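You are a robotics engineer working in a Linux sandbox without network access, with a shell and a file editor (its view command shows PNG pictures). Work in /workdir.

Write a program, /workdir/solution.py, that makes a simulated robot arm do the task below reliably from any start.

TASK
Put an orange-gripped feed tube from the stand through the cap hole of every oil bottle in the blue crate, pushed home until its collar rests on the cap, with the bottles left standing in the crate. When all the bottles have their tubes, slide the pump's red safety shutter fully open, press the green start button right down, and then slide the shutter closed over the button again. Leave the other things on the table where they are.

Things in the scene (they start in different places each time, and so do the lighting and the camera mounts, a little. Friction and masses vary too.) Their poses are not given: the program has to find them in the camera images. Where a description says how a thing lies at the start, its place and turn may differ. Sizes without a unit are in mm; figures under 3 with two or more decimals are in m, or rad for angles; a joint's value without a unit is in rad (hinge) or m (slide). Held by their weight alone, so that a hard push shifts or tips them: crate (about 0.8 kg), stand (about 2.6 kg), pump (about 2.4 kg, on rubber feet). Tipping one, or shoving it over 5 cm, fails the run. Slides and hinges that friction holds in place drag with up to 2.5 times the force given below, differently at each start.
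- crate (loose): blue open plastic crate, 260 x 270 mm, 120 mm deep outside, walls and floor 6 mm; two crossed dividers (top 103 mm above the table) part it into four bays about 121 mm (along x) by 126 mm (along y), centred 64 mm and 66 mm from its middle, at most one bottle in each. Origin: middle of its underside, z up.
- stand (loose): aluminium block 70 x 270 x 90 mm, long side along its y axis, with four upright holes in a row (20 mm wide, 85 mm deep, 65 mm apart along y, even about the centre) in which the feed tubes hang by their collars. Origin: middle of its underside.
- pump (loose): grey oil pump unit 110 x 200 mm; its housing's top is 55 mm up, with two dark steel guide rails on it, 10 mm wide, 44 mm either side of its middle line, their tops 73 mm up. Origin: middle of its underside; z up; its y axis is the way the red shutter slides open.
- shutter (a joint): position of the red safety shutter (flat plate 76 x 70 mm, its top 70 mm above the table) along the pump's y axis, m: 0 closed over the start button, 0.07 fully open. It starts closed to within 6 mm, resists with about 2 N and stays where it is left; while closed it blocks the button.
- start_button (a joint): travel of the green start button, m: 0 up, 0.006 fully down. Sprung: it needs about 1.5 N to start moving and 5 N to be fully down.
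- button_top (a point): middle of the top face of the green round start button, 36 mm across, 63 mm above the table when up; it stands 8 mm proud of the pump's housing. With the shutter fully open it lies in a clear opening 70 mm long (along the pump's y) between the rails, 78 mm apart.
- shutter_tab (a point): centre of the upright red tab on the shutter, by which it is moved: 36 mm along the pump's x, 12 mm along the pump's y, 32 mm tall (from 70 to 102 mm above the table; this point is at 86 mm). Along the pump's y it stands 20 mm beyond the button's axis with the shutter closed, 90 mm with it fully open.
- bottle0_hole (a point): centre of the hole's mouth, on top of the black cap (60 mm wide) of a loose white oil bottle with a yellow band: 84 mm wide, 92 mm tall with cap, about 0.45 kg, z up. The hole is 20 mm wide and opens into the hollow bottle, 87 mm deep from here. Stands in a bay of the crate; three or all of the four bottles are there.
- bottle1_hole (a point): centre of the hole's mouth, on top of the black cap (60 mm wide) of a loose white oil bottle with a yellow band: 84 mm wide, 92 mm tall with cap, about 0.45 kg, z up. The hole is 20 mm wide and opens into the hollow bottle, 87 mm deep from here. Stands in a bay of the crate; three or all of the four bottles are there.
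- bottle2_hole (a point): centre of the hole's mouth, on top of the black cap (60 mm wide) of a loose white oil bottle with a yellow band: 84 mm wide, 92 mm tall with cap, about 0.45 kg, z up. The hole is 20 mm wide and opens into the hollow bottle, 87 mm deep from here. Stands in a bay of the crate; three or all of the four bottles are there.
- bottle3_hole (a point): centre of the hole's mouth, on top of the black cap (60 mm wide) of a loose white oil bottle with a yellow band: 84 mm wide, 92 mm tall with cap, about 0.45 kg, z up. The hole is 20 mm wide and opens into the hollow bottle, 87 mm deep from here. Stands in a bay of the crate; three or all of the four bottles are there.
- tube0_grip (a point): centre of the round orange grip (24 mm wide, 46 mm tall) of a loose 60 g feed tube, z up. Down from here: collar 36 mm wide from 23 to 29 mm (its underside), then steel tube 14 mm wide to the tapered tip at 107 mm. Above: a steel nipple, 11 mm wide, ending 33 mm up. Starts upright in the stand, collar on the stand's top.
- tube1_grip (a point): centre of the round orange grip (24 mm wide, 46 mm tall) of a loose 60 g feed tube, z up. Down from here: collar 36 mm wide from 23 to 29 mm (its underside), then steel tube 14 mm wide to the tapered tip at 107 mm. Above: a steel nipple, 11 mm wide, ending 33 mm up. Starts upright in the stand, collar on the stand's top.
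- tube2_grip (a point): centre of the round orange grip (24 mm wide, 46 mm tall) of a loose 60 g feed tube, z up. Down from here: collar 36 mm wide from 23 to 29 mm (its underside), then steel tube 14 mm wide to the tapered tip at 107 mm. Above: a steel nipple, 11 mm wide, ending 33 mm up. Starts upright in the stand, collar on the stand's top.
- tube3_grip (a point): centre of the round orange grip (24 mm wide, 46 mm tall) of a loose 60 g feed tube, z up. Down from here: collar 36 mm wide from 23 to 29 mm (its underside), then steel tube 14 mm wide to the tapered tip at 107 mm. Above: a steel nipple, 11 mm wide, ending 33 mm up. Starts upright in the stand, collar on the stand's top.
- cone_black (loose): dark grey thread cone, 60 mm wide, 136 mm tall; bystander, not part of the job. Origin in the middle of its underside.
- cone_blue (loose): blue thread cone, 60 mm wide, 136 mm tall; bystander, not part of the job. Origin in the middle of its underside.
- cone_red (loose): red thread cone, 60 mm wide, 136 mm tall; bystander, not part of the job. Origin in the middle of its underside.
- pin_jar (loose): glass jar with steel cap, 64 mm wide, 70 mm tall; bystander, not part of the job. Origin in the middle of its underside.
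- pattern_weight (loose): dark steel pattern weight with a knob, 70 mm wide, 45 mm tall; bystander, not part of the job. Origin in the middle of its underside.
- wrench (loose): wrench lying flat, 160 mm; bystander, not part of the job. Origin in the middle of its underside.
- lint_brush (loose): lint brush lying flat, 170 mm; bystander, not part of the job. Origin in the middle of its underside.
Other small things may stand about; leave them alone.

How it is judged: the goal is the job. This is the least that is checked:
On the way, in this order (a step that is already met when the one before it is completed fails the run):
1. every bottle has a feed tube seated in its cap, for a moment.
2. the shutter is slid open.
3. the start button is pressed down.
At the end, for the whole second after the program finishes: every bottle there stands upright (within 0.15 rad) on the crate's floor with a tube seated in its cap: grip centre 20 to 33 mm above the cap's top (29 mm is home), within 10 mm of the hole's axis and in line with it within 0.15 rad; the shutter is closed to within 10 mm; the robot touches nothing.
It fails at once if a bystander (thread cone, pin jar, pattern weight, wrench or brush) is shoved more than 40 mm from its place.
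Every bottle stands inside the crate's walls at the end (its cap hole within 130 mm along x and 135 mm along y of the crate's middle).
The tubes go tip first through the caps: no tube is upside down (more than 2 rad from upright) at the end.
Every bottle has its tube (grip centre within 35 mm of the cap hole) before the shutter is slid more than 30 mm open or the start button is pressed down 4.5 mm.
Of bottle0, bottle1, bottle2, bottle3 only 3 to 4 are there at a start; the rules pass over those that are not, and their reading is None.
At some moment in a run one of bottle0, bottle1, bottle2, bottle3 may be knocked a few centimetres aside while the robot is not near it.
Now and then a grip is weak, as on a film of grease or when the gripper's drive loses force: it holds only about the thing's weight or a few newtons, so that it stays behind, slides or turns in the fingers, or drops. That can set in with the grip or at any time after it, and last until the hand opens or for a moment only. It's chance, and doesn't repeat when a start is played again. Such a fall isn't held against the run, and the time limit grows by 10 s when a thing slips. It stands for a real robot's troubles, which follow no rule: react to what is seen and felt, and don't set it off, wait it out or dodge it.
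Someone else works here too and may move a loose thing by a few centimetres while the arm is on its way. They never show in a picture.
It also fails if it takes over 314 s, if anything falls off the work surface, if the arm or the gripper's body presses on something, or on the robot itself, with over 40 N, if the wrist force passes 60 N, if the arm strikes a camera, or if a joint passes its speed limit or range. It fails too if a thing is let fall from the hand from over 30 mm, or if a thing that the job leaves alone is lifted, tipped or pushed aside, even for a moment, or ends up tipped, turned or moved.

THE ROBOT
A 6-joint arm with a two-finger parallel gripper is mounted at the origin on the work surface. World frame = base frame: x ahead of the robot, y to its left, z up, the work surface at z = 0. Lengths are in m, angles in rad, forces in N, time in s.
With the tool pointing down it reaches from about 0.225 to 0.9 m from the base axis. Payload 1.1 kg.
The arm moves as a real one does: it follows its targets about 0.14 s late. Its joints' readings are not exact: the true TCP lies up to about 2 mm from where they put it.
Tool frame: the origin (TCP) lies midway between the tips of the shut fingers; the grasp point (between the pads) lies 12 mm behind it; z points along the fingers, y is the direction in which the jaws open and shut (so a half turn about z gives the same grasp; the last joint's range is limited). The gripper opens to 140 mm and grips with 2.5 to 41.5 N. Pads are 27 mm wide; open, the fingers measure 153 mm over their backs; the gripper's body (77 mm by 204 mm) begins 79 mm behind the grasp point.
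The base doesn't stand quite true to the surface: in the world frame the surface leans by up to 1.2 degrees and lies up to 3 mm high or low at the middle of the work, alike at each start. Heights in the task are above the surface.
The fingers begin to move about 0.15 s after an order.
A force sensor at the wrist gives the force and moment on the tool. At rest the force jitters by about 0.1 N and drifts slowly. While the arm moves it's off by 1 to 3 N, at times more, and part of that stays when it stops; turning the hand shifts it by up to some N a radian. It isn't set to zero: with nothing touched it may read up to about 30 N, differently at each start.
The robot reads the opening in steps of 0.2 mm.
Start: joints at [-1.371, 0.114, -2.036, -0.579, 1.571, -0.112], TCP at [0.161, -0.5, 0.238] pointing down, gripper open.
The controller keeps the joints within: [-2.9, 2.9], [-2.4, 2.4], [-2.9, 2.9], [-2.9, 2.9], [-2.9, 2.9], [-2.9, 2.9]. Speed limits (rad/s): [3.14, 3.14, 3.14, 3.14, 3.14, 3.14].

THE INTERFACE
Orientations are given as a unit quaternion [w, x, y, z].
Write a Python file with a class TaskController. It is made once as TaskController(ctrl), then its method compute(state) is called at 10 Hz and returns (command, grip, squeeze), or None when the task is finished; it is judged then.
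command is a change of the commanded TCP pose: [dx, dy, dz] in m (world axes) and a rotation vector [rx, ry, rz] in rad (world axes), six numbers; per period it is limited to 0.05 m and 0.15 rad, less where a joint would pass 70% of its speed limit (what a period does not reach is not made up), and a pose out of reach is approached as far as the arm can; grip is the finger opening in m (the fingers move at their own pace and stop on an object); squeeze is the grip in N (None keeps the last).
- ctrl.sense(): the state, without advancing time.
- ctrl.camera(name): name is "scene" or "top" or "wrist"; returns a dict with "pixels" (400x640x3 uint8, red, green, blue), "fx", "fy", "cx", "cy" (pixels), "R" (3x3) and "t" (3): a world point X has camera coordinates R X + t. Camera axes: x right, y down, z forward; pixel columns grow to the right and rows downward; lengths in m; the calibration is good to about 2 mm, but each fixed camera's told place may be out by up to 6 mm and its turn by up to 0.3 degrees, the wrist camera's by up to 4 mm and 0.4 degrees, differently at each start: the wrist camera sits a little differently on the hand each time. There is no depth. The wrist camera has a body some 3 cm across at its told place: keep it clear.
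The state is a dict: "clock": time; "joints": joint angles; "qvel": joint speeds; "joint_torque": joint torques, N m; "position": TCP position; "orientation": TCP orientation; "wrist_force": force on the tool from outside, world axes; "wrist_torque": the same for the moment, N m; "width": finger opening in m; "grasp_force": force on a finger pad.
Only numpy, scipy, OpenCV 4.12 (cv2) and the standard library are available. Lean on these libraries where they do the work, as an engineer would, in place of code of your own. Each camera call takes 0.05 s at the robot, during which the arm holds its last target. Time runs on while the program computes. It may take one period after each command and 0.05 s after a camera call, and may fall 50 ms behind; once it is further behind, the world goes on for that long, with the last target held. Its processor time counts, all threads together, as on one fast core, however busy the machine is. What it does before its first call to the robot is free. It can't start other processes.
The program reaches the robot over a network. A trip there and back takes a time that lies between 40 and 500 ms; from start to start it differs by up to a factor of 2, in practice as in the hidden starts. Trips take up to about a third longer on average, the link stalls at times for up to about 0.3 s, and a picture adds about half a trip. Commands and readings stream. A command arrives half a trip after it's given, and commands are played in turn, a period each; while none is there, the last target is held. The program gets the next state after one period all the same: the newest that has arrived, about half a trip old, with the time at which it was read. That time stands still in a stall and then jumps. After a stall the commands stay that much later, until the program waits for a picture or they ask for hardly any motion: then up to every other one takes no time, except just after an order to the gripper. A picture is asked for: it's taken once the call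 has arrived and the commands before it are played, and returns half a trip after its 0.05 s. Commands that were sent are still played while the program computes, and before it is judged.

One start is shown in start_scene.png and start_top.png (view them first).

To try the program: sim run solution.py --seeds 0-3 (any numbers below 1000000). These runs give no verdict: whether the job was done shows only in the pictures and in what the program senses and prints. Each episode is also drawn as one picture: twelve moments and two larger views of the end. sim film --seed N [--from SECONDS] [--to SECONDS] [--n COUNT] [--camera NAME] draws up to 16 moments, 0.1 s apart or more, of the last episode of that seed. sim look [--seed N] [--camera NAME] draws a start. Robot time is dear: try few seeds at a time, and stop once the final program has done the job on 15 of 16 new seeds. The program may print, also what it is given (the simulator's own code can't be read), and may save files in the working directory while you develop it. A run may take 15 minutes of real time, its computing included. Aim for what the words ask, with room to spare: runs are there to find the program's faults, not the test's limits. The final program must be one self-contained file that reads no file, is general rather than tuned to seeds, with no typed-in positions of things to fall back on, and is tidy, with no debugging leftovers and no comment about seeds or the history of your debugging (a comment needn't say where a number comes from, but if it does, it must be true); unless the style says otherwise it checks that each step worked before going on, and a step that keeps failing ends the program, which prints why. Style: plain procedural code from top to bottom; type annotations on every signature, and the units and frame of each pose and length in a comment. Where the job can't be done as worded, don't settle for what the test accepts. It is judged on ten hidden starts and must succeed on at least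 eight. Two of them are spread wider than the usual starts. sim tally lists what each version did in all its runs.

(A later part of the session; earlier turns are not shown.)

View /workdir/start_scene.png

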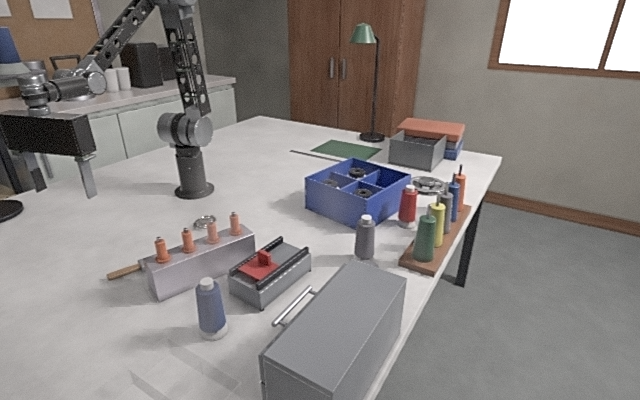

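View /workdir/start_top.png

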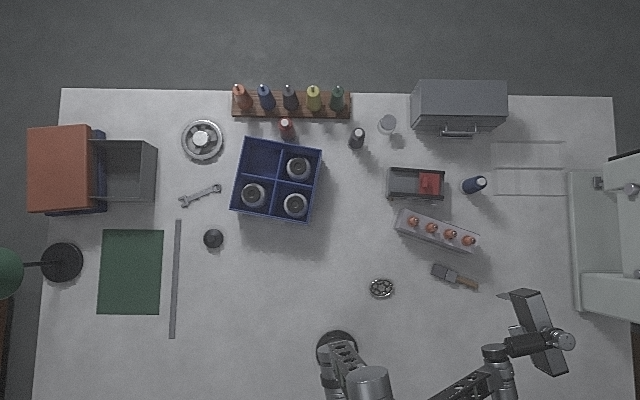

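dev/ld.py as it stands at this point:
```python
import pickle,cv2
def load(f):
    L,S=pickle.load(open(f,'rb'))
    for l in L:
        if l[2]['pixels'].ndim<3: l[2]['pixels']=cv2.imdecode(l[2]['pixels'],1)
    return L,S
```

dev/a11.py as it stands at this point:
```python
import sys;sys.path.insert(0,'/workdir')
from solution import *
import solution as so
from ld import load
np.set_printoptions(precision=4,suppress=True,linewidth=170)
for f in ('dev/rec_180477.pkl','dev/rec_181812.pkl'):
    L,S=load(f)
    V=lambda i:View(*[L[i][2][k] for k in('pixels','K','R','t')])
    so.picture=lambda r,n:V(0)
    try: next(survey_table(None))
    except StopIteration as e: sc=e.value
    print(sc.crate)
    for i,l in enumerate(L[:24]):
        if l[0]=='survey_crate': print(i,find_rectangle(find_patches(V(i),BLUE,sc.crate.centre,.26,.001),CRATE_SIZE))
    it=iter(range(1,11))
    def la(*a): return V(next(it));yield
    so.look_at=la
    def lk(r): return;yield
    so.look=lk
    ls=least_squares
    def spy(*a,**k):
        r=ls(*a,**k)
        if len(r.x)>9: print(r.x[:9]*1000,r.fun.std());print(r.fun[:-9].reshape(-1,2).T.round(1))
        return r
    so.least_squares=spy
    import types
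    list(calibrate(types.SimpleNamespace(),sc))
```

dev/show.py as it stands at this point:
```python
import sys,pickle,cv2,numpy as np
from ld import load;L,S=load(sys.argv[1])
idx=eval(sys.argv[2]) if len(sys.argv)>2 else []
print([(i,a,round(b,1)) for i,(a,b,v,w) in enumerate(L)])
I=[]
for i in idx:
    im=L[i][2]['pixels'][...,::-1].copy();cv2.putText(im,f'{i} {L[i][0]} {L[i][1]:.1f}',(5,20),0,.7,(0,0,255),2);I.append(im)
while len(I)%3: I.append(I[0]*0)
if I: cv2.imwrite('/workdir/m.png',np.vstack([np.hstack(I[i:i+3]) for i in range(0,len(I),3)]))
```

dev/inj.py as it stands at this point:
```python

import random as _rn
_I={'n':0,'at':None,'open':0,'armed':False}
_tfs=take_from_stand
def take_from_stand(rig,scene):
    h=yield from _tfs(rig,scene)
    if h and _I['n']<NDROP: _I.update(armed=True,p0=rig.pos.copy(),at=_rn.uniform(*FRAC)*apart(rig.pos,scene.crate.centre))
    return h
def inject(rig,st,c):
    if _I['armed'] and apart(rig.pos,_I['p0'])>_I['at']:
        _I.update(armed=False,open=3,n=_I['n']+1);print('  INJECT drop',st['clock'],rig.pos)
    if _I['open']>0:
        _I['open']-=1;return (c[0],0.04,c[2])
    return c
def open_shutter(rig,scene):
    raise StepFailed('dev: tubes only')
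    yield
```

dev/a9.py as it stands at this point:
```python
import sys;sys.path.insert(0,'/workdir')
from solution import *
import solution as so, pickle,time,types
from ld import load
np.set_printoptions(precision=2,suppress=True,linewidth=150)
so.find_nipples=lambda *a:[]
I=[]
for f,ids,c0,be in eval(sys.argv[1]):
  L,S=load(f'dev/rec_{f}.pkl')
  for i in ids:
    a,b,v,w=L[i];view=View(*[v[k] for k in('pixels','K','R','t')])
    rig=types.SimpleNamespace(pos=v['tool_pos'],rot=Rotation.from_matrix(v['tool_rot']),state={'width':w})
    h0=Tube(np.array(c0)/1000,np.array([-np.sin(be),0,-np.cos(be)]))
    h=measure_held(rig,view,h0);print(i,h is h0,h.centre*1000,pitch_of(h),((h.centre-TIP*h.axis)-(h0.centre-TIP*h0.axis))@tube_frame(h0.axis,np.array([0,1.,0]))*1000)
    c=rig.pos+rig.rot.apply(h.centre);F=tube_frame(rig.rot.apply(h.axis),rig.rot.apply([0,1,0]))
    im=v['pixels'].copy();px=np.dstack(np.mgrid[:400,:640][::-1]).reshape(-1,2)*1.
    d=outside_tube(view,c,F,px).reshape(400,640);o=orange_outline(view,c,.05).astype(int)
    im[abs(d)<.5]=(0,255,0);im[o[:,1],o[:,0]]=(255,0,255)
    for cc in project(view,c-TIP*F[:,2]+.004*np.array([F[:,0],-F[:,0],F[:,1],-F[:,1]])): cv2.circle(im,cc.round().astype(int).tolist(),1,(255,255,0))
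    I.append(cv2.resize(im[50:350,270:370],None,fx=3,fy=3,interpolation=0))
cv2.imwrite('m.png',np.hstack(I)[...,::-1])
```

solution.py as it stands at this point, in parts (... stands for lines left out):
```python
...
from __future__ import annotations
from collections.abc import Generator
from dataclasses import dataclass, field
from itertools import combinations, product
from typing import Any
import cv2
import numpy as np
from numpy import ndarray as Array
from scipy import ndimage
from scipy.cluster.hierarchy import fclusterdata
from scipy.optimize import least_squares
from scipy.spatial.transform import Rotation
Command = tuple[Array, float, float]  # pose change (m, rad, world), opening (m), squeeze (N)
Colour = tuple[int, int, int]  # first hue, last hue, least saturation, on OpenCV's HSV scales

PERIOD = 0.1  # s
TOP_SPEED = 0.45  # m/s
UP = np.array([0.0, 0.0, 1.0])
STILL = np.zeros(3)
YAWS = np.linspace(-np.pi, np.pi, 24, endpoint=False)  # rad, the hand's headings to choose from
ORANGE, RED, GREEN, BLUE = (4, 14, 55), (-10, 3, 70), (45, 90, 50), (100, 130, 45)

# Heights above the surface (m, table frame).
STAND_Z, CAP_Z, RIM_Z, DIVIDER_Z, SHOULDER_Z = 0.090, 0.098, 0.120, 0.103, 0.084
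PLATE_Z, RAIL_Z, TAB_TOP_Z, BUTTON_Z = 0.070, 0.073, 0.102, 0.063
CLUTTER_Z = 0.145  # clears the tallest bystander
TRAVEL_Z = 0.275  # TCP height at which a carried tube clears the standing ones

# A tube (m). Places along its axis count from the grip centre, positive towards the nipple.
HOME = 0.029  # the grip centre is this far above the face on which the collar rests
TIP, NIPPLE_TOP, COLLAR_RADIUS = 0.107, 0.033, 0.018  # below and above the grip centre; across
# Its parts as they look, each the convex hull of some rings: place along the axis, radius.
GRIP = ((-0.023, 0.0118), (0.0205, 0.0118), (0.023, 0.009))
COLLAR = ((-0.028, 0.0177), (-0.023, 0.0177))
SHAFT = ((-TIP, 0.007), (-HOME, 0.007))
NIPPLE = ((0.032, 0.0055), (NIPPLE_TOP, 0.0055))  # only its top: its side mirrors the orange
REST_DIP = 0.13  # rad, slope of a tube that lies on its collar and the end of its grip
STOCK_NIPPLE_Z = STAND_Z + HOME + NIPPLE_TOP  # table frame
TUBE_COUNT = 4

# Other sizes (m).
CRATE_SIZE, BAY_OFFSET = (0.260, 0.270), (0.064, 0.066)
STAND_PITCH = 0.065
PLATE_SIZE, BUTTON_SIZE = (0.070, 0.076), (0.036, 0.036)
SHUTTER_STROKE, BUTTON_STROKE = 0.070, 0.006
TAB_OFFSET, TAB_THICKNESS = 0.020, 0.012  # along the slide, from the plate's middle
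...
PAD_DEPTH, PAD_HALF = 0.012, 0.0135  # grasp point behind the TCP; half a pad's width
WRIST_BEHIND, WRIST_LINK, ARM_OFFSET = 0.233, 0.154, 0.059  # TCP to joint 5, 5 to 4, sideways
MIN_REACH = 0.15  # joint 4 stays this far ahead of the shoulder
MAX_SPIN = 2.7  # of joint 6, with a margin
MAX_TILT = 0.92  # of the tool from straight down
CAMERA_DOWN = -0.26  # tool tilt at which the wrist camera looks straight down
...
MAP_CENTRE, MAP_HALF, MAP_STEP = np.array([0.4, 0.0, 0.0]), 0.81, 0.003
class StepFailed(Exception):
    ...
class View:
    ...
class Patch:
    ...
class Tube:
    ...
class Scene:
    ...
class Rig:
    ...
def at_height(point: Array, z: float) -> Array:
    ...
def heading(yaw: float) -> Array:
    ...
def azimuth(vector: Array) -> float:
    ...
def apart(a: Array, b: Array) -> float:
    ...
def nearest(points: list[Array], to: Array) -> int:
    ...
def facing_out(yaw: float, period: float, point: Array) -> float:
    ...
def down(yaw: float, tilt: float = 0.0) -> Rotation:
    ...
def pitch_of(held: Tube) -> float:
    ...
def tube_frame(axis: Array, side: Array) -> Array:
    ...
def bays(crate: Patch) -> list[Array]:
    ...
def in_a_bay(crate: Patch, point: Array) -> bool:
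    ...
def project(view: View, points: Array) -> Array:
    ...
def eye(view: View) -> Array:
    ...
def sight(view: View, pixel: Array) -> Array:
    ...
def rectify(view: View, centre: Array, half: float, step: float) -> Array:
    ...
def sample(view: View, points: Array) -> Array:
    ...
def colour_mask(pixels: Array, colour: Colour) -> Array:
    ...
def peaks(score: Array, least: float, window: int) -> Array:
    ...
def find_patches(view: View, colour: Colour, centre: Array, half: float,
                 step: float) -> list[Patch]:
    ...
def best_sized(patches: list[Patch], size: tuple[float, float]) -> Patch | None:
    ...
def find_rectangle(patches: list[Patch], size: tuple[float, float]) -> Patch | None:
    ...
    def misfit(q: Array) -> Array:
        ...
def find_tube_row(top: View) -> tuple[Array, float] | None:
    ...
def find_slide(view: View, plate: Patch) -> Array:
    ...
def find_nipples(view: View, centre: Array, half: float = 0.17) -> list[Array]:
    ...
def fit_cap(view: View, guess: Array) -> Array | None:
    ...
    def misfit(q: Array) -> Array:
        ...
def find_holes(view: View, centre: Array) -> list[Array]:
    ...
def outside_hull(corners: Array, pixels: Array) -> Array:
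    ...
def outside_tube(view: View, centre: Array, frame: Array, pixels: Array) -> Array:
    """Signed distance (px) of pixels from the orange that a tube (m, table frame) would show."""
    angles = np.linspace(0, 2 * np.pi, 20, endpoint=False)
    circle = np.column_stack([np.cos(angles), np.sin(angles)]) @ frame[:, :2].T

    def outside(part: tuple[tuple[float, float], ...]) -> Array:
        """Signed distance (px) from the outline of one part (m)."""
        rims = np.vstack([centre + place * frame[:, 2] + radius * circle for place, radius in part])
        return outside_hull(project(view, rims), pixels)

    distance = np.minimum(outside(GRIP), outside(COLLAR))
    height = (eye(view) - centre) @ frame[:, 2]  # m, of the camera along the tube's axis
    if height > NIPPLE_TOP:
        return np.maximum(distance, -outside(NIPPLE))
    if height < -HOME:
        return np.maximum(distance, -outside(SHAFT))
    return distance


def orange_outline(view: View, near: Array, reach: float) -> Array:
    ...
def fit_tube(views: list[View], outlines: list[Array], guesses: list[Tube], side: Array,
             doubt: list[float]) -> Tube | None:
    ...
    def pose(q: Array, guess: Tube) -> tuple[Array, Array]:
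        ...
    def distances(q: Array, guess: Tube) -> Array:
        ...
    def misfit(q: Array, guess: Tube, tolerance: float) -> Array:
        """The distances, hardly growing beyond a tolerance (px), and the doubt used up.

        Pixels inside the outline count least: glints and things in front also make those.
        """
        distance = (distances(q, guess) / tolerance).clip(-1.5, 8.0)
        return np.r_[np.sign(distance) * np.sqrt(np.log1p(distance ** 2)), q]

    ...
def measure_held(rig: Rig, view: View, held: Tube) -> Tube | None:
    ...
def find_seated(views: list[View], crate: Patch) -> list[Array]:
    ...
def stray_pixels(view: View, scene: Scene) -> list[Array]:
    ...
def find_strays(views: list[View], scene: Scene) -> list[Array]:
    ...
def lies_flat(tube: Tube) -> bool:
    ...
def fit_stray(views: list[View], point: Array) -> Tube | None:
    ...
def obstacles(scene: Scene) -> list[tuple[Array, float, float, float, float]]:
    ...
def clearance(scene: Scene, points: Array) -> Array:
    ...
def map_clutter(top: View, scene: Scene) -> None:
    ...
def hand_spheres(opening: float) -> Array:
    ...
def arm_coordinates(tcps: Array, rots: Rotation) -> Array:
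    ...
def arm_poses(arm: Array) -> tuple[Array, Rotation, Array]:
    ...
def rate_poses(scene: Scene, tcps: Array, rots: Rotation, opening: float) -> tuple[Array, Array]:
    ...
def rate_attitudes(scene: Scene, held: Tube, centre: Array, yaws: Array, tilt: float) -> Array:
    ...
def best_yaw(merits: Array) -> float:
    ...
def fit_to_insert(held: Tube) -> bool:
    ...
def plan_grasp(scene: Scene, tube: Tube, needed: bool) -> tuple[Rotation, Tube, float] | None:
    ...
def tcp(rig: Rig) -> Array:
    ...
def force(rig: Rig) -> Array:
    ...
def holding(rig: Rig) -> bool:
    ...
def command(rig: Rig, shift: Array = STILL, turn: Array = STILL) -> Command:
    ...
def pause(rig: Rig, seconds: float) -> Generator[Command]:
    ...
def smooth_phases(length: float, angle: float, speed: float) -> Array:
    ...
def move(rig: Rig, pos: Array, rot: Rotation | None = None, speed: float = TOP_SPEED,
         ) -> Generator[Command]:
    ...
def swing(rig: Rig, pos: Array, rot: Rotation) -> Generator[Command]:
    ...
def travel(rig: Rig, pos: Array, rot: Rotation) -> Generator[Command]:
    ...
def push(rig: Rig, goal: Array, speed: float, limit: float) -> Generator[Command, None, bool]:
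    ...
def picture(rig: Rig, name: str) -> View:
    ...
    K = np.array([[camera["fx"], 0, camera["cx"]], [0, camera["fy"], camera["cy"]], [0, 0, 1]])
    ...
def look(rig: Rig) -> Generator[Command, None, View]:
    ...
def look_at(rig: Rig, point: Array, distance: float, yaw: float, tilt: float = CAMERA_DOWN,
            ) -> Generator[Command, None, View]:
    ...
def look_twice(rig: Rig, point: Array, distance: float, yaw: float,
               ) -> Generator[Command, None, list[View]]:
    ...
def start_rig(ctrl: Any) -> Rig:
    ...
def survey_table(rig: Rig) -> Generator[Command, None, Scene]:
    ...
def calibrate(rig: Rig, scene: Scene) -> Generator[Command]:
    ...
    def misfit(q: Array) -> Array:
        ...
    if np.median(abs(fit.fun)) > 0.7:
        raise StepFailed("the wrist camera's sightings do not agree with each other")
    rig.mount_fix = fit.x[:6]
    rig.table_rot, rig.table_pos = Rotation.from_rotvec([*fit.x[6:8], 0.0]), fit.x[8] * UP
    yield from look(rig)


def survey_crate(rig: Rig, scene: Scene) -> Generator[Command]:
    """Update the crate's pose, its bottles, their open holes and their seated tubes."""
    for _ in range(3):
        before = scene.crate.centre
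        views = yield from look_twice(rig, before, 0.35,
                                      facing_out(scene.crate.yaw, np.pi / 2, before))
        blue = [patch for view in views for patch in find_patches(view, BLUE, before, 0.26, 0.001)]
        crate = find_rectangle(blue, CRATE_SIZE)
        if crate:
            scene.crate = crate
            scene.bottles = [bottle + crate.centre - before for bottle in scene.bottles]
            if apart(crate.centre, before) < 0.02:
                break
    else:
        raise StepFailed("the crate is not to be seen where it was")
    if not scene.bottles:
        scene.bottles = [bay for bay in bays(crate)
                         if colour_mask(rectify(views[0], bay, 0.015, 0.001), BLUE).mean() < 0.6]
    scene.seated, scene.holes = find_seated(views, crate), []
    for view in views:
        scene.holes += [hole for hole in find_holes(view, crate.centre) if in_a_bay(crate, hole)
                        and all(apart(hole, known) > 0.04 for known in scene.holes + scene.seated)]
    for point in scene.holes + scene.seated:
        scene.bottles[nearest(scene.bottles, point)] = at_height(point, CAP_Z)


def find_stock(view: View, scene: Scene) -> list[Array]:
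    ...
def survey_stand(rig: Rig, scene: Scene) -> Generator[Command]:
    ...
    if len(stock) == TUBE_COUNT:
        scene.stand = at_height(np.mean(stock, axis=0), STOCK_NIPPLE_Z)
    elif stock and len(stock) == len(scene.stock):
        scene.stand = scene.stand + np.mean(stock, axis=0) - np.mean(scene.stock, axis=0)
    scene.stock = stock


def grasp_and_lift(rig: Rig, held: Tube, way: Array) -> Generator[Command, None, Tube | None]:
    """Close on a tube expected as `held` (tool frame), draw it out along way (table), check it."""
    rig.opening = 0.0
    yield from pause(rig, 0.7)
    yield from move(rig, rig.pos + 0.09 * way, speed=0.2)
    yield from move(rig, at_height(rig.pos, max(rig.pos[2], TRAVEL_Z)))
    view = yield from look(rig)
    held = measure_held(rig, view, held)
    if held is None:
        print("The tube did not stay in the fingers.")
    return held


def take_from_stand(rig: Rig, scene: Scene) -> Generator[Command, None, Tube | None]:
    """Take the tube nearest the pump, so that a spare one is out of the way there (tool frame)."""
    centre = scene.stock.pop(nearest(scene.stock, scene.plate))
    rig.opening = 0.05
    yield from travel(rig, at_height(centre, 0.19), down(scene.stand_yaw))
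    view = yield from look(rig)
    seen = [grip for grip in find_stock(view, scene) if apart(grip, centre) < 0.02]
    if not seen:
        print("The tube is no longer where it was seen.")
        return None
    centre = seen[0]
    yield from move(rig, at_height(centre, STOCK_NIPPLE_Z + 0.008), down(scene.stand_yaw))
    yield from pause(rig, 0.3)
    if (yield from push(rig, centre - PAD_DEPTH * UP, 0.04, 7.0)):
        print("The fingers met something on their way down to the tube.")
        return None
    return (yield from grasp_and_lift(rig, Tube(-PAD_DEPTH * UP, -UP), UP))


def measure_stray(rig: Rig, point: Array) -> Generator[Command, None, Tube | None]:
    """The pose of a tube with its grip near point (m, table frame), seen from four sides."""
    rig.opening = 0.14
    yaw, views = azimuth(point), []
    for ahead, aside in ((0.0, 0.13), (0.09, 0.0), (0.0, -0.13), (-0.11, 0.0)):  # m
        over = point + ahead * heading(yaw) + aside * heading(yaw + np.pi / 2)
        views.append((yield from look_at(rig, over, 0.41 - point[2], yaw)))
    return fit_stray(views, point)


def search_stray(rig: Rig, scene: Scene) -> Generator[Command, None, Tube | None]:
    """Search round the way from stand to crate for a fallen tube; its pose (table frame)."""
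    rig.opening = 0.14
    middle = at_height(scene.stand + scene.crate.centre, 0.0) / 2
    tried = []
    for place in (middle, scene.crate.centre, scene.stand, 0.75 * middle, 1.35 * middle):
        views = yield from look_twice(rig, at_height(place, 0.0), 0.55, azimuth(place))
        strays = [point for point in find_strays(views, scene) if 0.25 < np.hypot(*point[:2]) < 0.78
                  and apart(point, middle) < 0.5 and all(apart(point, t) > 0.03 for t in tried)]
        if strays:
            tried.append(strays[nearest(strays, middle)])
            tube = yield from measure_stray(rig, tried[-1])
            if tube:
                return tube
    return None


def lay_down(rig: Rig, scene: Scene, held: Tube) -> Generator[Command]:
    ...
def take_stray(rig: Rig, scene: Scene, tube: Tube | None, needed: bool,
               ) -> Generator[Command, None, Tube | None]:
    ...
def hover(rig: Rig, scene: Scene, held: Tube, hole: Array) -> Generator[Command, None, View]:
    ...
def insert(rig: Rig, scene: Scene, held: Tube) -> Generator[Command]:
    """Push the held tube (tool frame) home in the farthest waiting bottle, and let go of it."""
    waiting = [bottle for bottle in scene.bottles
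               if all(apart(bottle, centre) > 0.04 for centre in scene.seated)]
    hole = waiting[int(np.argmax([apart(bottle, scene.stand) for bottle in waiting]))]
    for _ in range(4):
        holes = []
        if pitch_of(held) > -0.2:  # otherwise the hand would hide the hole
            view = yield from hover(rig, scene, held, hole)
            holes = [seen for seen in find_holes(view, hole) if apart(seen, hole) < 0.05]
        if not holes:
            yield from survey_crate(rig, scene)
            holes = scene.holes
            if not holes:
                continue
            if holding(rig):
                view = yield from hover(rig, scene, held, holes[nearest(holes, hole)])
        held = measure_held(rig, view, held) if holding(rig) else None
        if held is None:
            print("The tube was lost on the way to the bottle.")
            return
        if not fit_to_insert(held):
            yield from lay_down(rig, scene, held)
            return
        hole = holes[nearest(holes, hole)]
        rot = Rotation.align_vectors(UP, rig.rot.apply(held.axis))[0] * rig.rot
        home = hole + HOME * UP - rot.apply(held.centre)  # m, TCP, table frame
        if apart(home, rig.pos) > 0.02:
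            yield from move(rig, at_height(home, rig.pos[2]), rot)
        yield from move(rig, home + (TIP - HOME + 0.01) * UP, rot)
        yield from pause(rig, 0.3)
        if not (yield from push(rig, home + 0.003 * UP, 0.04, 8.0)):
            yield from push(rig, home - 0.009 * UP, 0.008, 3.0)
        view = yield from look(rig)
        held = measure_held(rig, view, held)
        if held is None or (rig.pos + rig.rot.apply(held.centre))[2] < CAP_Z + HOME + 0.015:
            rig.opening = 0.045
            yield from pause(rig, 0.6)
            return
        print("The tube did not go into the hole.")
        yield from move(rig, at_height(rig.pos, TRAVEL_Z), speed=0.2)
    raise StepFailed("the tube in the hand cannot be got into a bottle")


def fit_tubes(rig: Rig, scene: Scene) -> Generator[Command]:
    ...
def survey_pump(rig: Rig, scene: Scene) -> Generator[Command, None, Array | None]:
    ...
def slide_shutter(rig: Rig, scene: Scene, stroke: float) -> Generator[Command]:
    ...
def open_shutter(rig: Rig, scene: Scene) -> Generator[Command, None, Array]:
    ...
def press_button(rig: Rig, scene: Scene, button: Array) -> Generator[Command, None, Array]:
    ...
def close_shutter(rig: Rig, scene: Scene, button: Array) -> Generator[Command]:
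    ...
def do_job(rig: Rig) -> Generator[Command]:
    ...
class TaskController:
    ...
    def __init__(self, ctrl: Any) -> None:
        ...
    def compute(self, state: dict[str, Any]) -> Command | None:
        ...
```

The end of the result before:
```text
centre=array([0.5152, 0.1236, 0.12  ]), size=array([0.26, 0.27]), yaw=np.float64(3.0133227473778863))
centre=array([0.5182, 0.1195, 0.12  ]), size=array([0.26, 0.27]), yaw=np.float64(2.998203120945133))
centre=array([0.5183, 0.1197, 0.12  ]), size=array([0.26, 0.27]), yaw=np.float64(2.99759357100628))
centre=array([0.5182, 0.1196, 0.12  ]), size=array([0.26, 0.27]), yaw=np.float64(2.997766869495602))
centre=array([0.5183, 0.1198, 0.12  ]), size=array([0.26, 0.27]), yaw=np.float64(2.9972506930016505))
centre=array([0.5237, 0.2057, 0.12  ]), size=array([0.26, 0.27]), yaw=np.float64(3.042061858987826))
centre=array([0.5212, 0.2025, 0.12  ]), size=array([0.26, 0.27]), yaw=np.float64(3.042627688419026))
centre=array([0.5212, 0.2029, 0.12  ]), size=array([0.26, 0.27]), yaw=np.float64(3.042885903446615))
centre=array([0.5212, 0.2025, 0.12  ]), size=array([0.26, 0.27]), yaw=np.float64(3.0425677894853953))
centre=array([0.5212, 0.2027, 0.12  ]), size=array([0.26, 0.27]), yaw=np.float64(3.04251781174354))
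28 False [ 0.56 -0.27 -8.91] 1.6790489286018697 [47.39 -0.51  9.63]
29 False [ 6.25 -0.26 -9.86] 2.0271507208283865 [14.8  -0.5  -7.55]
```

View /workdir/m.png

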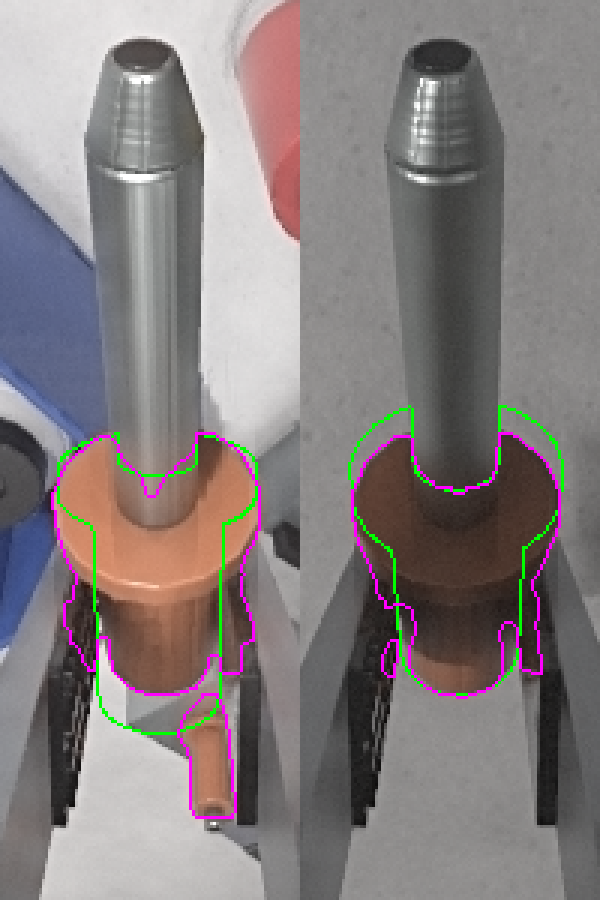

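```bash
cd /workdir; python3 - <<'E'
s=open('solution.py').read()
def rep(a,b):
    global s
    assert s.count(a)==1,(s.count(a),a)
    s=s.replace(a,b)
rep('''    height = (eye(view) - centre) @ frame[:, 2]  # m, of the camera along the tube's axis
    if height > NIPPLE_TOP:
        return np.maximum(distance, -outside(NIPPLE))
    if height < -HOME:
        return np.maximum(distance, -outside(SHAFT))
    return distance
''','''    nipple_in_front = (eye(view) - centre) @ frame[:, 2] > NIPPLE_TOP
    return np.maximum(distance, -outside(NIPPLE)) if nipple_in_front else distance
''')
rep("SHAFT = ((-TIP, 0.007), (-HOME, 0.007))\n","")
open('solution.py','w').write(s)
E
python3 dev/a9.py "[(181812,[28,29],[0,0,-3.4],2.182),(168016,[25],[0,0,-7],-1.83),(168016,[32,34],[0,0,0],-.83)]"
cat >> dev/inj.py <<'E'
_hv=hover
def hover(rig,scene,held,hole):
    v=yield from _hv(rig,scene,held,hole)
    if _I['armed']: _I['at']=-1
    return v
E
sed -i 's/at=_rn.uniform(\*FRAC)/at=_rn.uniform(*FRAC[_I["n"]])/' dev/inj.py
(cat solution.py dev/rec.py dev/inj.py; echo "NDROP=3;FRAC=[(9,9),(.002,.03),(1.0,1.1)]") > dev/d.py; sim run dev/d.py --seeds 3-4
```

View /workdir/m.png

```text
28 False [ 0.23 -0.23 -6.76] 1.991976554098122 [17.59 -0.58 -0.19]
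29 False [ 1.48 -0.41 -4.75] 2.151123361873598 [ 3.05 -0.7  -1.94]
25 False [ 0.7   0.19 -9.23] -1.7988131764703597 [-1.    0.26  0.16]
32 False [-1.5   0.75 -2.19] -1.2930577438233026 [50.42  0.95 11.64]
34 False [ 3.57  0.19 -0.95] -0.8379370190710538 [-0.86 -0.29  3.28]
seed 3: ran (134.64 s, 2.48 s of it while the program computed)
  peaks (forces smoothed over 0.04 s; joint_speed as a share of its limit): {'wrist_N': 30.26, 'joint_speed': 0.38}; upsets: ['bottle2 knocked at 31.0 s']
  printed:
      cal [-0.0028 -0.9116 -1.4581 -0.3725 -2.1305 -1.8811] [-4.0207  7.6853  0.    ] [0.     0.     1.6834] 25.2
      crate 28.8 holes 3 seated z []
    0 of 3 bottles have their tube.
      INJECT drop 42.15 [0.4549 0.2499 0.2688]
      push 45.5 True err [ 3.7582  2.0193 30.7084] (0.04, 8.0)
      held 46.2 w 0.00043 None
      crate 50.9 holes 2 seated z [0.13]
    1 of 3 bottles have their tube.
      INJECT drop 61.85 [ 0.483  -0.3152  0.2739]
    The tube was lost on the way to the bottle.
      crate 68.3 holes 2 seated z [0.129]
    1 of 3 bottles have their tube.
      stray 81.5 [ 0.5305 -0.1467  0.0144] Tube(centre=array([ 0.5333, -0.1506,  0.0178]), axis=array([ 0.4643, -0.8762, -0.1296])) 2.15
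      plan None 0.24
    There is no safe way to grasp the fallen tube.
      crate 87.0 holes 2 seated z [0.1296]
    1 of 3 bottles have their tube.
      INJECT drop 99.975 [0.5789 0.1472 0.2692]
      push 103.1 True err [ 2.4618  1.1527 32.7463] (0.04, 8.0)
      held 103.9 w 0.00043 None
      crate 109.1 holes 1 seated z [0.1302 0.1305]
    2 of 3 bottles have their tube.
      push 127.1 True err [0.8934 0.6146 9.0215] (0.008, 3.0)
      crate 132.7 holes 0 seated z [0.1299 0.1303 0.1306]
    3 of 3 bottles have their tube.
    Stopped: dev: tubes only.
    /workdir/dev/rec_185929.pkl
seed 4: ran (177.62 s, 5.1 s of it while the program computed)
  peaks (forces smoothed over 0.04 s; joint_speed as a share of its limit): {'wrist_N': 29.53, 'joint_speed': 0.6}
  printed:
      cal [-0.3711 -2.4785  2.641   0.0425 -0.2944 -5.1112] [-5.6285 -6.345   0.    ] [-0.     -0.     -5.5783] 24.7
      crate 28.0 holes 3 seated z []
    0 of 3 bottles have their tube.
      INJECT drop 42.0167 [0.6058 0.3179 0.2689]
      push 45.0 True err [ 3.6527  2.6541 32.7882] (0.04, 8.0)
      held 45.7 w 0.00043 None
      crate 51.0 holes 2 seated z [0.1293]
    1 of 3 bottles have their tube.
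      held 61.6 w 0.00043 None
    The tube did not stay in the fingers.
      crate 65.7 holes 2 seated z [0.1302]
    1 of 3 bottles have their tube.
      INJECT drop 76.5833 [ 0.4472 -0.2336  0.2739]
    The tube was lost on the way to the bottle.
      crate 82.1 holes 2 seated z [0.1298]
    1 of 3 bottles have their tube.
      stray 95.2 [ 0.4553 -0.0924  0.0251] Tube(centre=array([ 0.4572, -0.0881,  0.0185]), axis=array([ 0.3124,  0.941 , -0.1296])) 2.2
      plan (array([-0.0135, -0.0405, -0.9991]), array([-0.   , -0.   , -0.012]), -1.66, 0.042) 0.28
      held 107.5 w 0.02365 (array([  2.1818,   0.1601, -13.1496]), -1.701, 'was', array([ -0.,  -0., -12.]), -1.658)
      push 112.9 True err [0.2457 0.3618 9.633 ] (0.025, 3.0)
      stray 122.2 [0.202 0.282 0.018] Tube(centre=array([0.2037, 0.283 , 0.0178]), axis=array([-0.2456,  0.9607, -0.1296])) 2.05
      plan (array([ 0.1964, -0.7681, -0.6095]), array([ 0.    , -0.    , -0.0013]), -0.79, 0.042) 0.27
      held 134.4 w 0.023435 (array([ 4.8639,  0.1194, -7.277 ]), -0.763, 'was', array([ 0.    , -0.    , -1.3492]), -0.785)
      crate 139.8 holes 2 seated z [0.1295]
      held 141.9 w 0.023435 (array([ 4.1189, -0.1498, -4.2046]), -0.769, 'was', array([ 4.8639,  0.1194, -7.277 ]), -0.763)
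      push 147.0 True err [ 1.2948  0.0651 13.2188] (0.008, 3.0)
      held 147.7 w 0.023435 (array([ 3.2647, -0.0288, -2.6745]), -0.766, 'was', array([ 4.1189, -0.1498, -4.2046]), -0.769)
      crate 152.7 holes 1 seated z [0.1302 0.1297]
    2 of 3 bottles have their tube.
      held 166.5 w 0.02365 (array([-0.1581, -1.0035, -8.7009]), -0.024, 'was', array([ -0.,  -0., -12.]), 0.0)
      INJECT drop 166.5417 [0.5908 0.1984 0.269 ]
      push 170.0 True err [ 3.5421  1.4145 29.2404] (0.04, 8.0)
      held 170.7 w 0.00043 None
      crate 175.6 holes 0 seated z [0.1303 0.13   0.1304]
    3 of 3 bottles have their tube.
    Stopped: dev: tubes only.
    /workdir/dev/rec_186774.pkl
seed 3 drawn, picture: /workdir/pics/film_15_3.png
seed 4 drawn, picture: /workdir/pics/film_15_4.png
2 run
```

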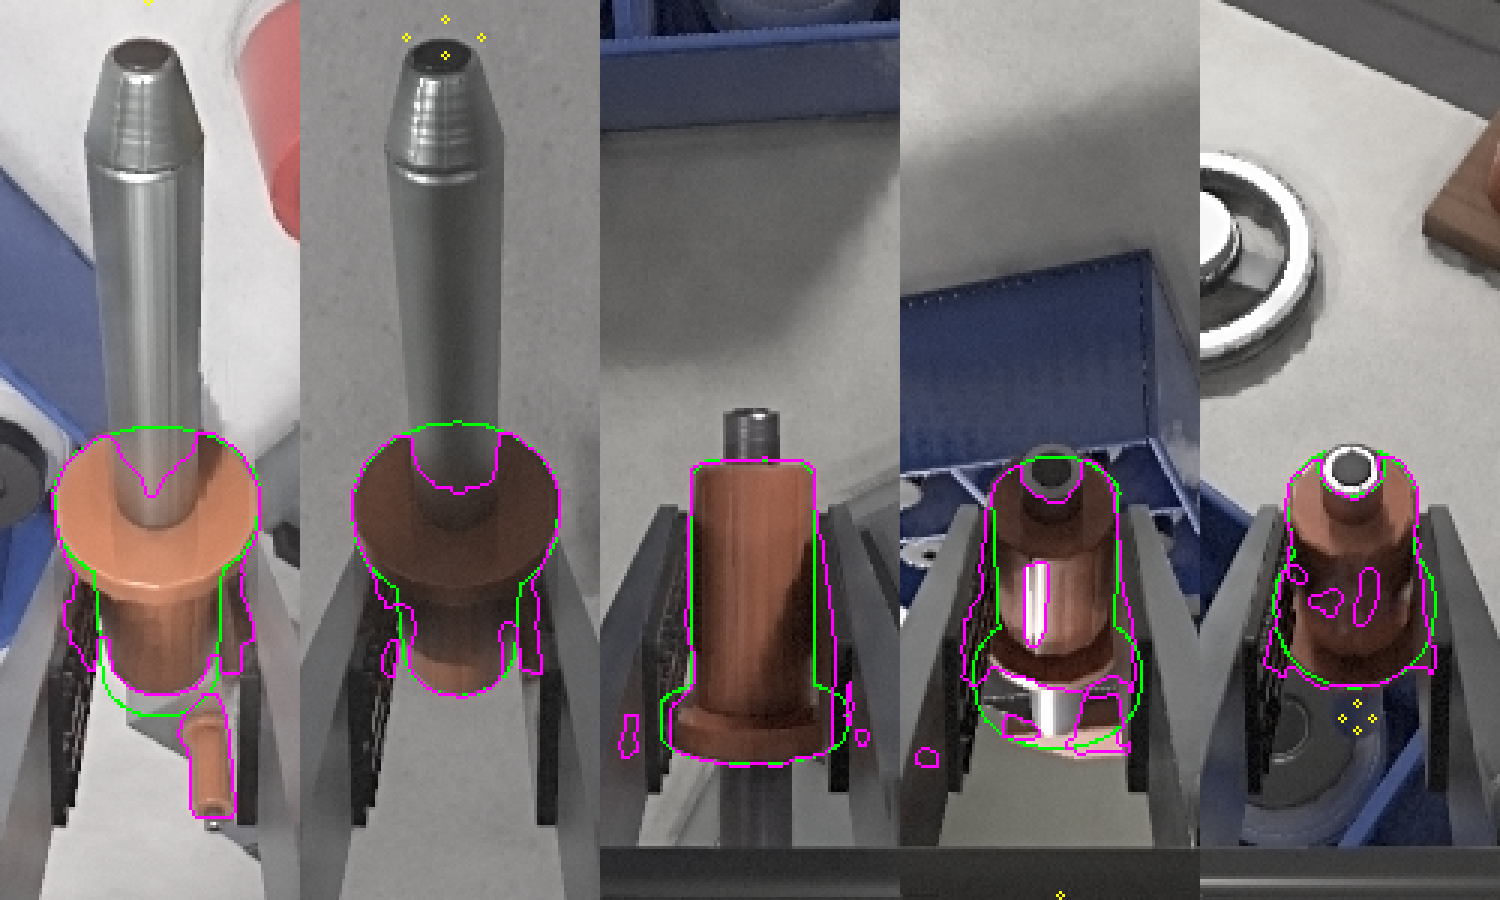

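```bash
cd /workdir; for c in "-1.5, 8.0" "-2.0, 3.0" "-1.5, 2.5" "-2.5, 2.5"; do echo $c; sed "s/clip(-1.5, 8.0)/clip($c)/" solution.py > /tmp/solution.py; sed "s#'/workdir'#'/tmp'#" dev/a9.py > dev/a9t.py; python3 dev/a9t.py "[(181812,[28,29],[0,0,-3.4],2.182),(168016,[25],[0,0,-7],-1.83),(168016,[32,33,34,38],[0,0,0],-.7)]" | cut -c1-70; done
cat > dev/a11.py <<'E'
import sys;sys.path.insert(0,'/workdir')
from solution import *
import solution as so,types
from ld import load
np.set_printoptions(precision=2,suppress=True,linewidth=200)
for f in sys.argv[1:]:
    L,S=load(f)
    V=lambda i:View(*[L[i][2][k] for k in('pixels','K','R','t')])
    so.picture=lambda r,n:V(0)
    try: next(survey_table(None))
    except StopIteration as e: sc=e.value
    it=iter(range(1,11))
    def la(*a): return V(next(it));yield
    so.look_at=la
    def lk(r): return;yield
    so.look=lk
    ls=least_squares
    def spy(*a,**k):
        r=ls(*a,**k)
        if len(r.x)>9 and 'loss' in k:
            print(r.x[:9]*1000,r.fun.std(),'sd',np.sqrt(np.diag(np.linalg.inv(r.jac.T@r.jac)))[:9]*200);print(r.fun[:-9].reshape(-1,2).T.round(1))
        return r
    so.least_squares=spy
    list(calibrate(types.SimpleNamespace(),sc))
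E
python3 dev/a11.py dev/rec_185929.pkl dev/rec_186774.pkl;  python3 dev/show.py dev/rec_185929.pkl "[1,3,4,6,7,8,9,10,12]" >/dev/null
```

View /workdir/m.png

```text
-1.5, 8.0
28 False [ 0.23 -0.23 -6.76] 1.991976554098122 [17.59 -0.58 -0.19]
29 False [ 1.48 -0.41 -4.75] 2.151123361873598 [ 3.05 -0.7  -1.94]
25 False [ 0.7   0.19 -9.23] -1.7988131764703597 [-1.    0.26  0.16]
32 True [0. 0. 0.] -0.7 [0. 0. 0.]
33 False [ 3.4   0.27 -0.47] -0.8382128851688573 [12.44  0.1   3.57]
34 False [ 3.53  0.18 -0.85] -0.8386521404527986 [12.64 -0.29  3.95]
38 False [ 3.58  0.21 -0.49] -0.8362239970530616 [12.11  0.01  3.67]
-2.0, 3.0
28 False [ 1.24 -0.15 -4.04] 2.1499107669465056 [ 3.62 -0.69 -1.32]
29 False [ 1.49 -0.41 -4.78] 2.1527391277112256 [ 2.86 -0.7  -1.96]
25 False [ 0.7   0.19 -9.23] -1.7988131764703597 [-1.    0.26  0.16]
32 False [1.34 0.55 2.21] -0.851789642652041 [13.73  1.16  0.41]
33 False [ 3.41  0.25 -0.43] -0.837480619938416 [12.33  0.02  3.53]
34 False [ 3.53  0.18 -0.85] -0.838652258100829 [12.64 -0.29  3.95]
38 False [ 3.58  0.21 -0.46] -0.8358280104877216 [12.05  0.01  3.64]
-1.5, 2.5
28 False [ 1.24 -0.15 -4.05] 2.1494668065840554 [ 3.66 -0.69 -1.33]
29 False [ 1.48 -0.41 -4.75] 2.151123361873598 [ 3.05 -0.7  -1.94]
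25 False [ 0.7   0.19 -9.23] -1.7988131764703597 [-1.    0.26  0.16]
32 False [1.36 0.53 1.76] -0.8563898720098956 [14.49  1.04  0.84]
33 False [ 3.4   0.27 -0.47] -0.8382128851688573 [12.44  0.1   3.57]
34 False [ 3.53  0.18 -0.85] -0.8386521404527986 [12.64 -0.29  3.95]
38 False [ 3.58  0.21 -0.49] -0.8362239970530616 [12.11  0.01  3.67]
-2.5, 2.5
28 False [ 1.23 -0.16 -4.03] 2.1508924157176645 [ 3.51 -0.67 -1.32]
29 False [ 1.48 -0.43 -4.72] 2.1522366997217013 [ 2.95 -0.65 -1.92]
25 False [ 0.7   0.19 -9.23] -1.7988131764703597 [-1.    0.26  0.16]
32 False [1.33 0.55 2.49] -0.849654021548284 [13.33  1.19  0.15]
33 False [ 3.41  0.25 -0.43] -0.8374808651093713 [12.33  0.02  3.53]
34 False [ 3.53  0.18 -0.85] -0.8386523402253306 [12.64 -0.29  3.95]
38 False [ 3.58  0.21 -0.46] -0.8358281183159926 [12.05  0.01  3.64]
[-0.   -0.91 -1.46 -0.37 -2.13 -1.88 -4.02  7.69  1.68] 0.10172004569691044 sd [0.3  0.46 0.24 1.48 0.94 0.54 0.78 3.67 1.8 ]
[[-0.1 -0.   0.   0.   0.1  0.  -0.   0.   0.  -0.  -0.  -0.  -0.1 -0.1  0.   0.  -0.   0.  -0.  -0.1  0.1 -0.1 -0.2  0.2  0.1  0.1  0.1  0.2 -0.2 -0.1  0.1  0.   0.  -0.1]
 [-0.1 -0.1 -0.   0.1 -0.1  0.  -0.  -0.   0.1  0.2  0.1 -0.1  0.1 -0.1 -0.1 -0.1 -0.1 -0.   0.   0.   0.3 -0.1 -0.1  0.1 -0.1 -0.2 -0.1 -0.1 -0.1 -0.   0.1  0.3  0.1  0.1]]
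[-0.37 -2.48  2.64  0.04 -0.29 -5.11 -5.63 -6.35 -5.58] 0.12424928959928938 sd [0.32 0.47 0.26 1.5  0.99 0.59 0.73 3.66 1.89]
[[-0.1 -0.1 -0.   0.1 -0.  -0.1 -0.   0.1  0.1  0.  -0.  -0.1 -0.  -0.  -0.  -0.   0.   0.  -0.  -0.1 -0.   0.   0.1  0.2 -0.3  0.2  0.2  0.  -0.1 -0.2  0.5 -0.1 -0.  -0.1]
 [-0.1  0.   0.   0.1 -0.   0.   0.2  0.1  0.  -0.1 -0.3  0.   0.   0.  -0.  -0.1  0.  -0.   0.1 -0.2 -0.1 -0.1  0.1 -0.   0.1  0.3 -0.   0.  -0.2  0.   0.1 -0.1  0.1 -0.1]]
```

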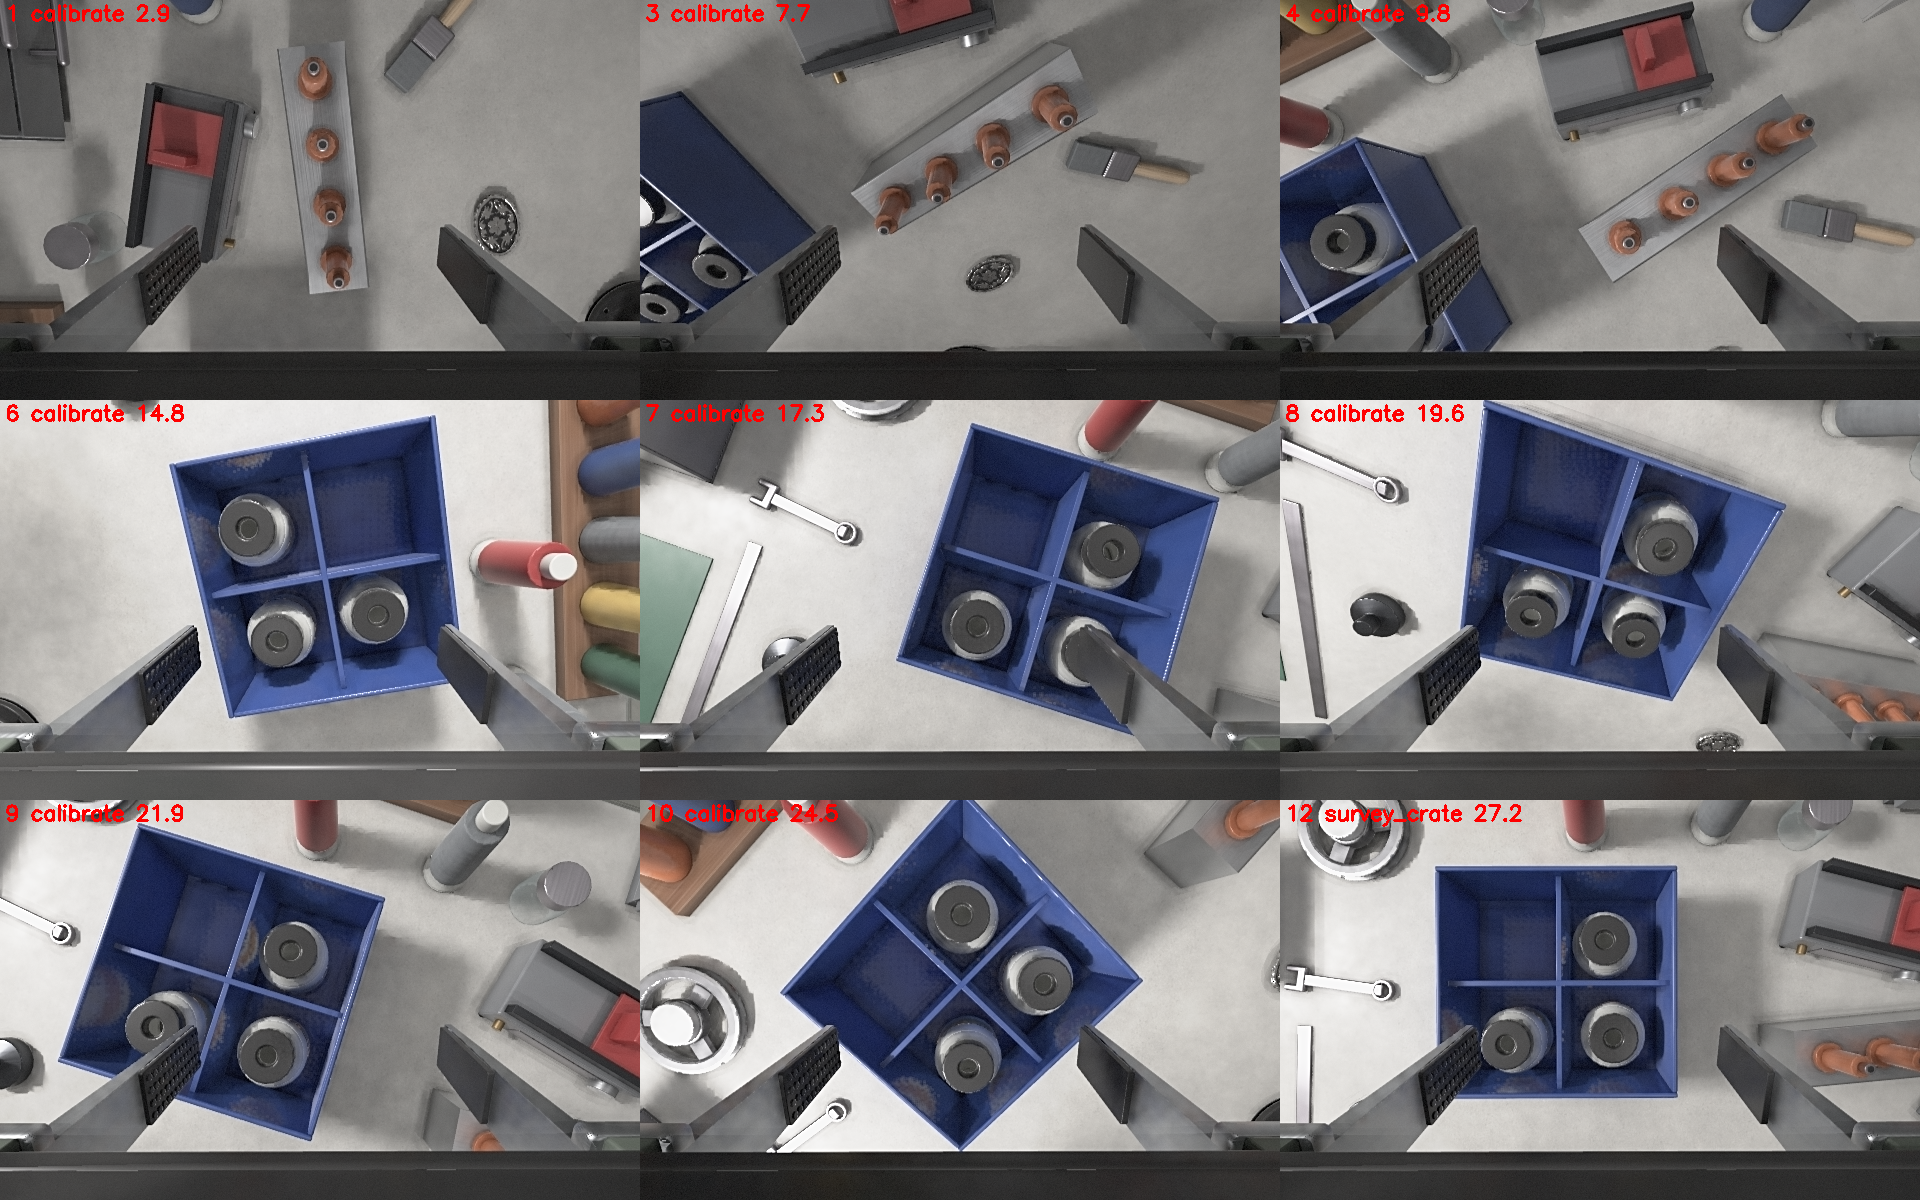

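```bash
cd /workdir; python3 - <<'E'
s=open('solution.py').read()
def rep(a,b):
    global s
    assert s.count(a)==1,(s.count(a),a)
    s=s.replace(a,b)
rep("clip(-1.5, 8.0)","clip(-2.0, 3.0)")
rep("    distance = np.minimum(outside(GRIP), outside(COLLAR))\n","    distance = np.minimum(outside(GRIP), outside(COLLAR)) - BLEED\n")
rep("ORANGE, RED, GREEN","BLEED = 0.5  # px by which a colour spreads beyond a thing's outline\nORANGE, RED, GREEN")
open('solution.py','w').write(s)
E
cat > dev/a12.py <<'E'
import sys;sys.path.insert(0,'/workdir')
from solution import *
import solution as so,types
from ld import load
np.set_printoptions(precision=2,suppress=True,linewidth=200)
D={f:load(f'dev/rec_{f}.pkl')[0] for f in (181812,185929,186774,159634,159434,14981)}
V=lambda l:View(*[l[2][k] for k in('pixels','K','R','t')])
so.find_nipples=lambda *a:[]
for bl,g,c in ((0,.0118,.0177),(.5,.0118,.0177),(.8,.0115,.0175),(1.,.0114,.0174)):
    so.BLEED=bl;so.GRIP=((-0.023,g),(0.0205,g),(0.023,g-.0028));so.COLLAR=((-0.028,c),(-0.023,c))
    Z=[];E=[]
    for f,L in D.items():
        sv=[l for l in L if l[0]=='survey_crate']
        if f>180000:
            vs=[V(l) for l in sv[-2:]];cr=find_rectangle(find_patches(vs[0],BLUE,at_height(eye(vs[0]),.12),.3,.001),CRATE_SIZE)
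            Z+=[p[2]*1000-127 for p in find_seated(vs,cr)]
        else:
          for l in [l for l in L if l[0] in('grasp_and_lift','held','hole')]:
            v=l[2];rig=types.SimpleNamespace(pos=v['tool_pos'],rot=Rotation.from_matrix(v['tool_rot']),state={'width':l[3]})
            h=measure_held(rig,V(l),Tube(-PAD_DEPTH*UP,-UP))
            if h:E.append(np.r_[h.centre,h.centre-TIP*h.axis]*1000)
    L=D[186774];i=[k for k,l in enumerate(L) if l[0]=='measure_stray']
    so.lies_flat=lambda t:False
    T=[fit_stray([V(L[k]) for k in i[a:a+4]],np.array(p)) for a,p in ((0,[.4553,-.0924,.025]),(4,[.202,.282,.018]))]
    print(bl,np.array(Z),[(round(t.centre[2]*1000,1),round(t.axis[2],2)) for t in T],np.mean(E,0),np.std(E,0))
E
python3 dev/a12.py
```

```text
0 [2.39 2.67 3.33 3.64 3.08 2.83 3.37] [(np.float64(18.6), np.float64(-0.14)), (np.float64(17.8), np.float64(-0.03))] [  0.94  -0.05 -14.38   1.31  -0.13  92.62] [0.67 0.09 1.31 0.8  0.2  1.3 ]
0.5 [1.02 1.58 1.85 2.04 1.87 1.29 2.03] [(np.float64(17.1), np.float64(-0.04)), (np.float64(16.2), np.float64(-0.05))] [ -0.01  -0.1  -12.45   0.47  -0.15  94.55] [0.68 0.1  1.31 0.81 0.19 1.31]
0.8 [0.88 1.3  1.68 1.86 1.81 0.92 1.89] [(np.float64(16.7), np.float64(-0.03)), (np.float64(15.9), np.float64(-0.06))] [  0.24  -0.08 -13.1    0.46  -0.15  93.89] [0.68 0.09 1.31 0.81 0.19 1.31]
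1.0 [0.67 1.04 1.35 1.54 1.58 0.56 1.67] [(np.float64(16.3), np.float64(-0.03)), (np.float64(15.5), np.float64(-0.06))] [  0.17  -0.08 -12.99   0.38  -0.15  94.01] [0.68 0.09 1.31 0.81 0.19 1.31]
```

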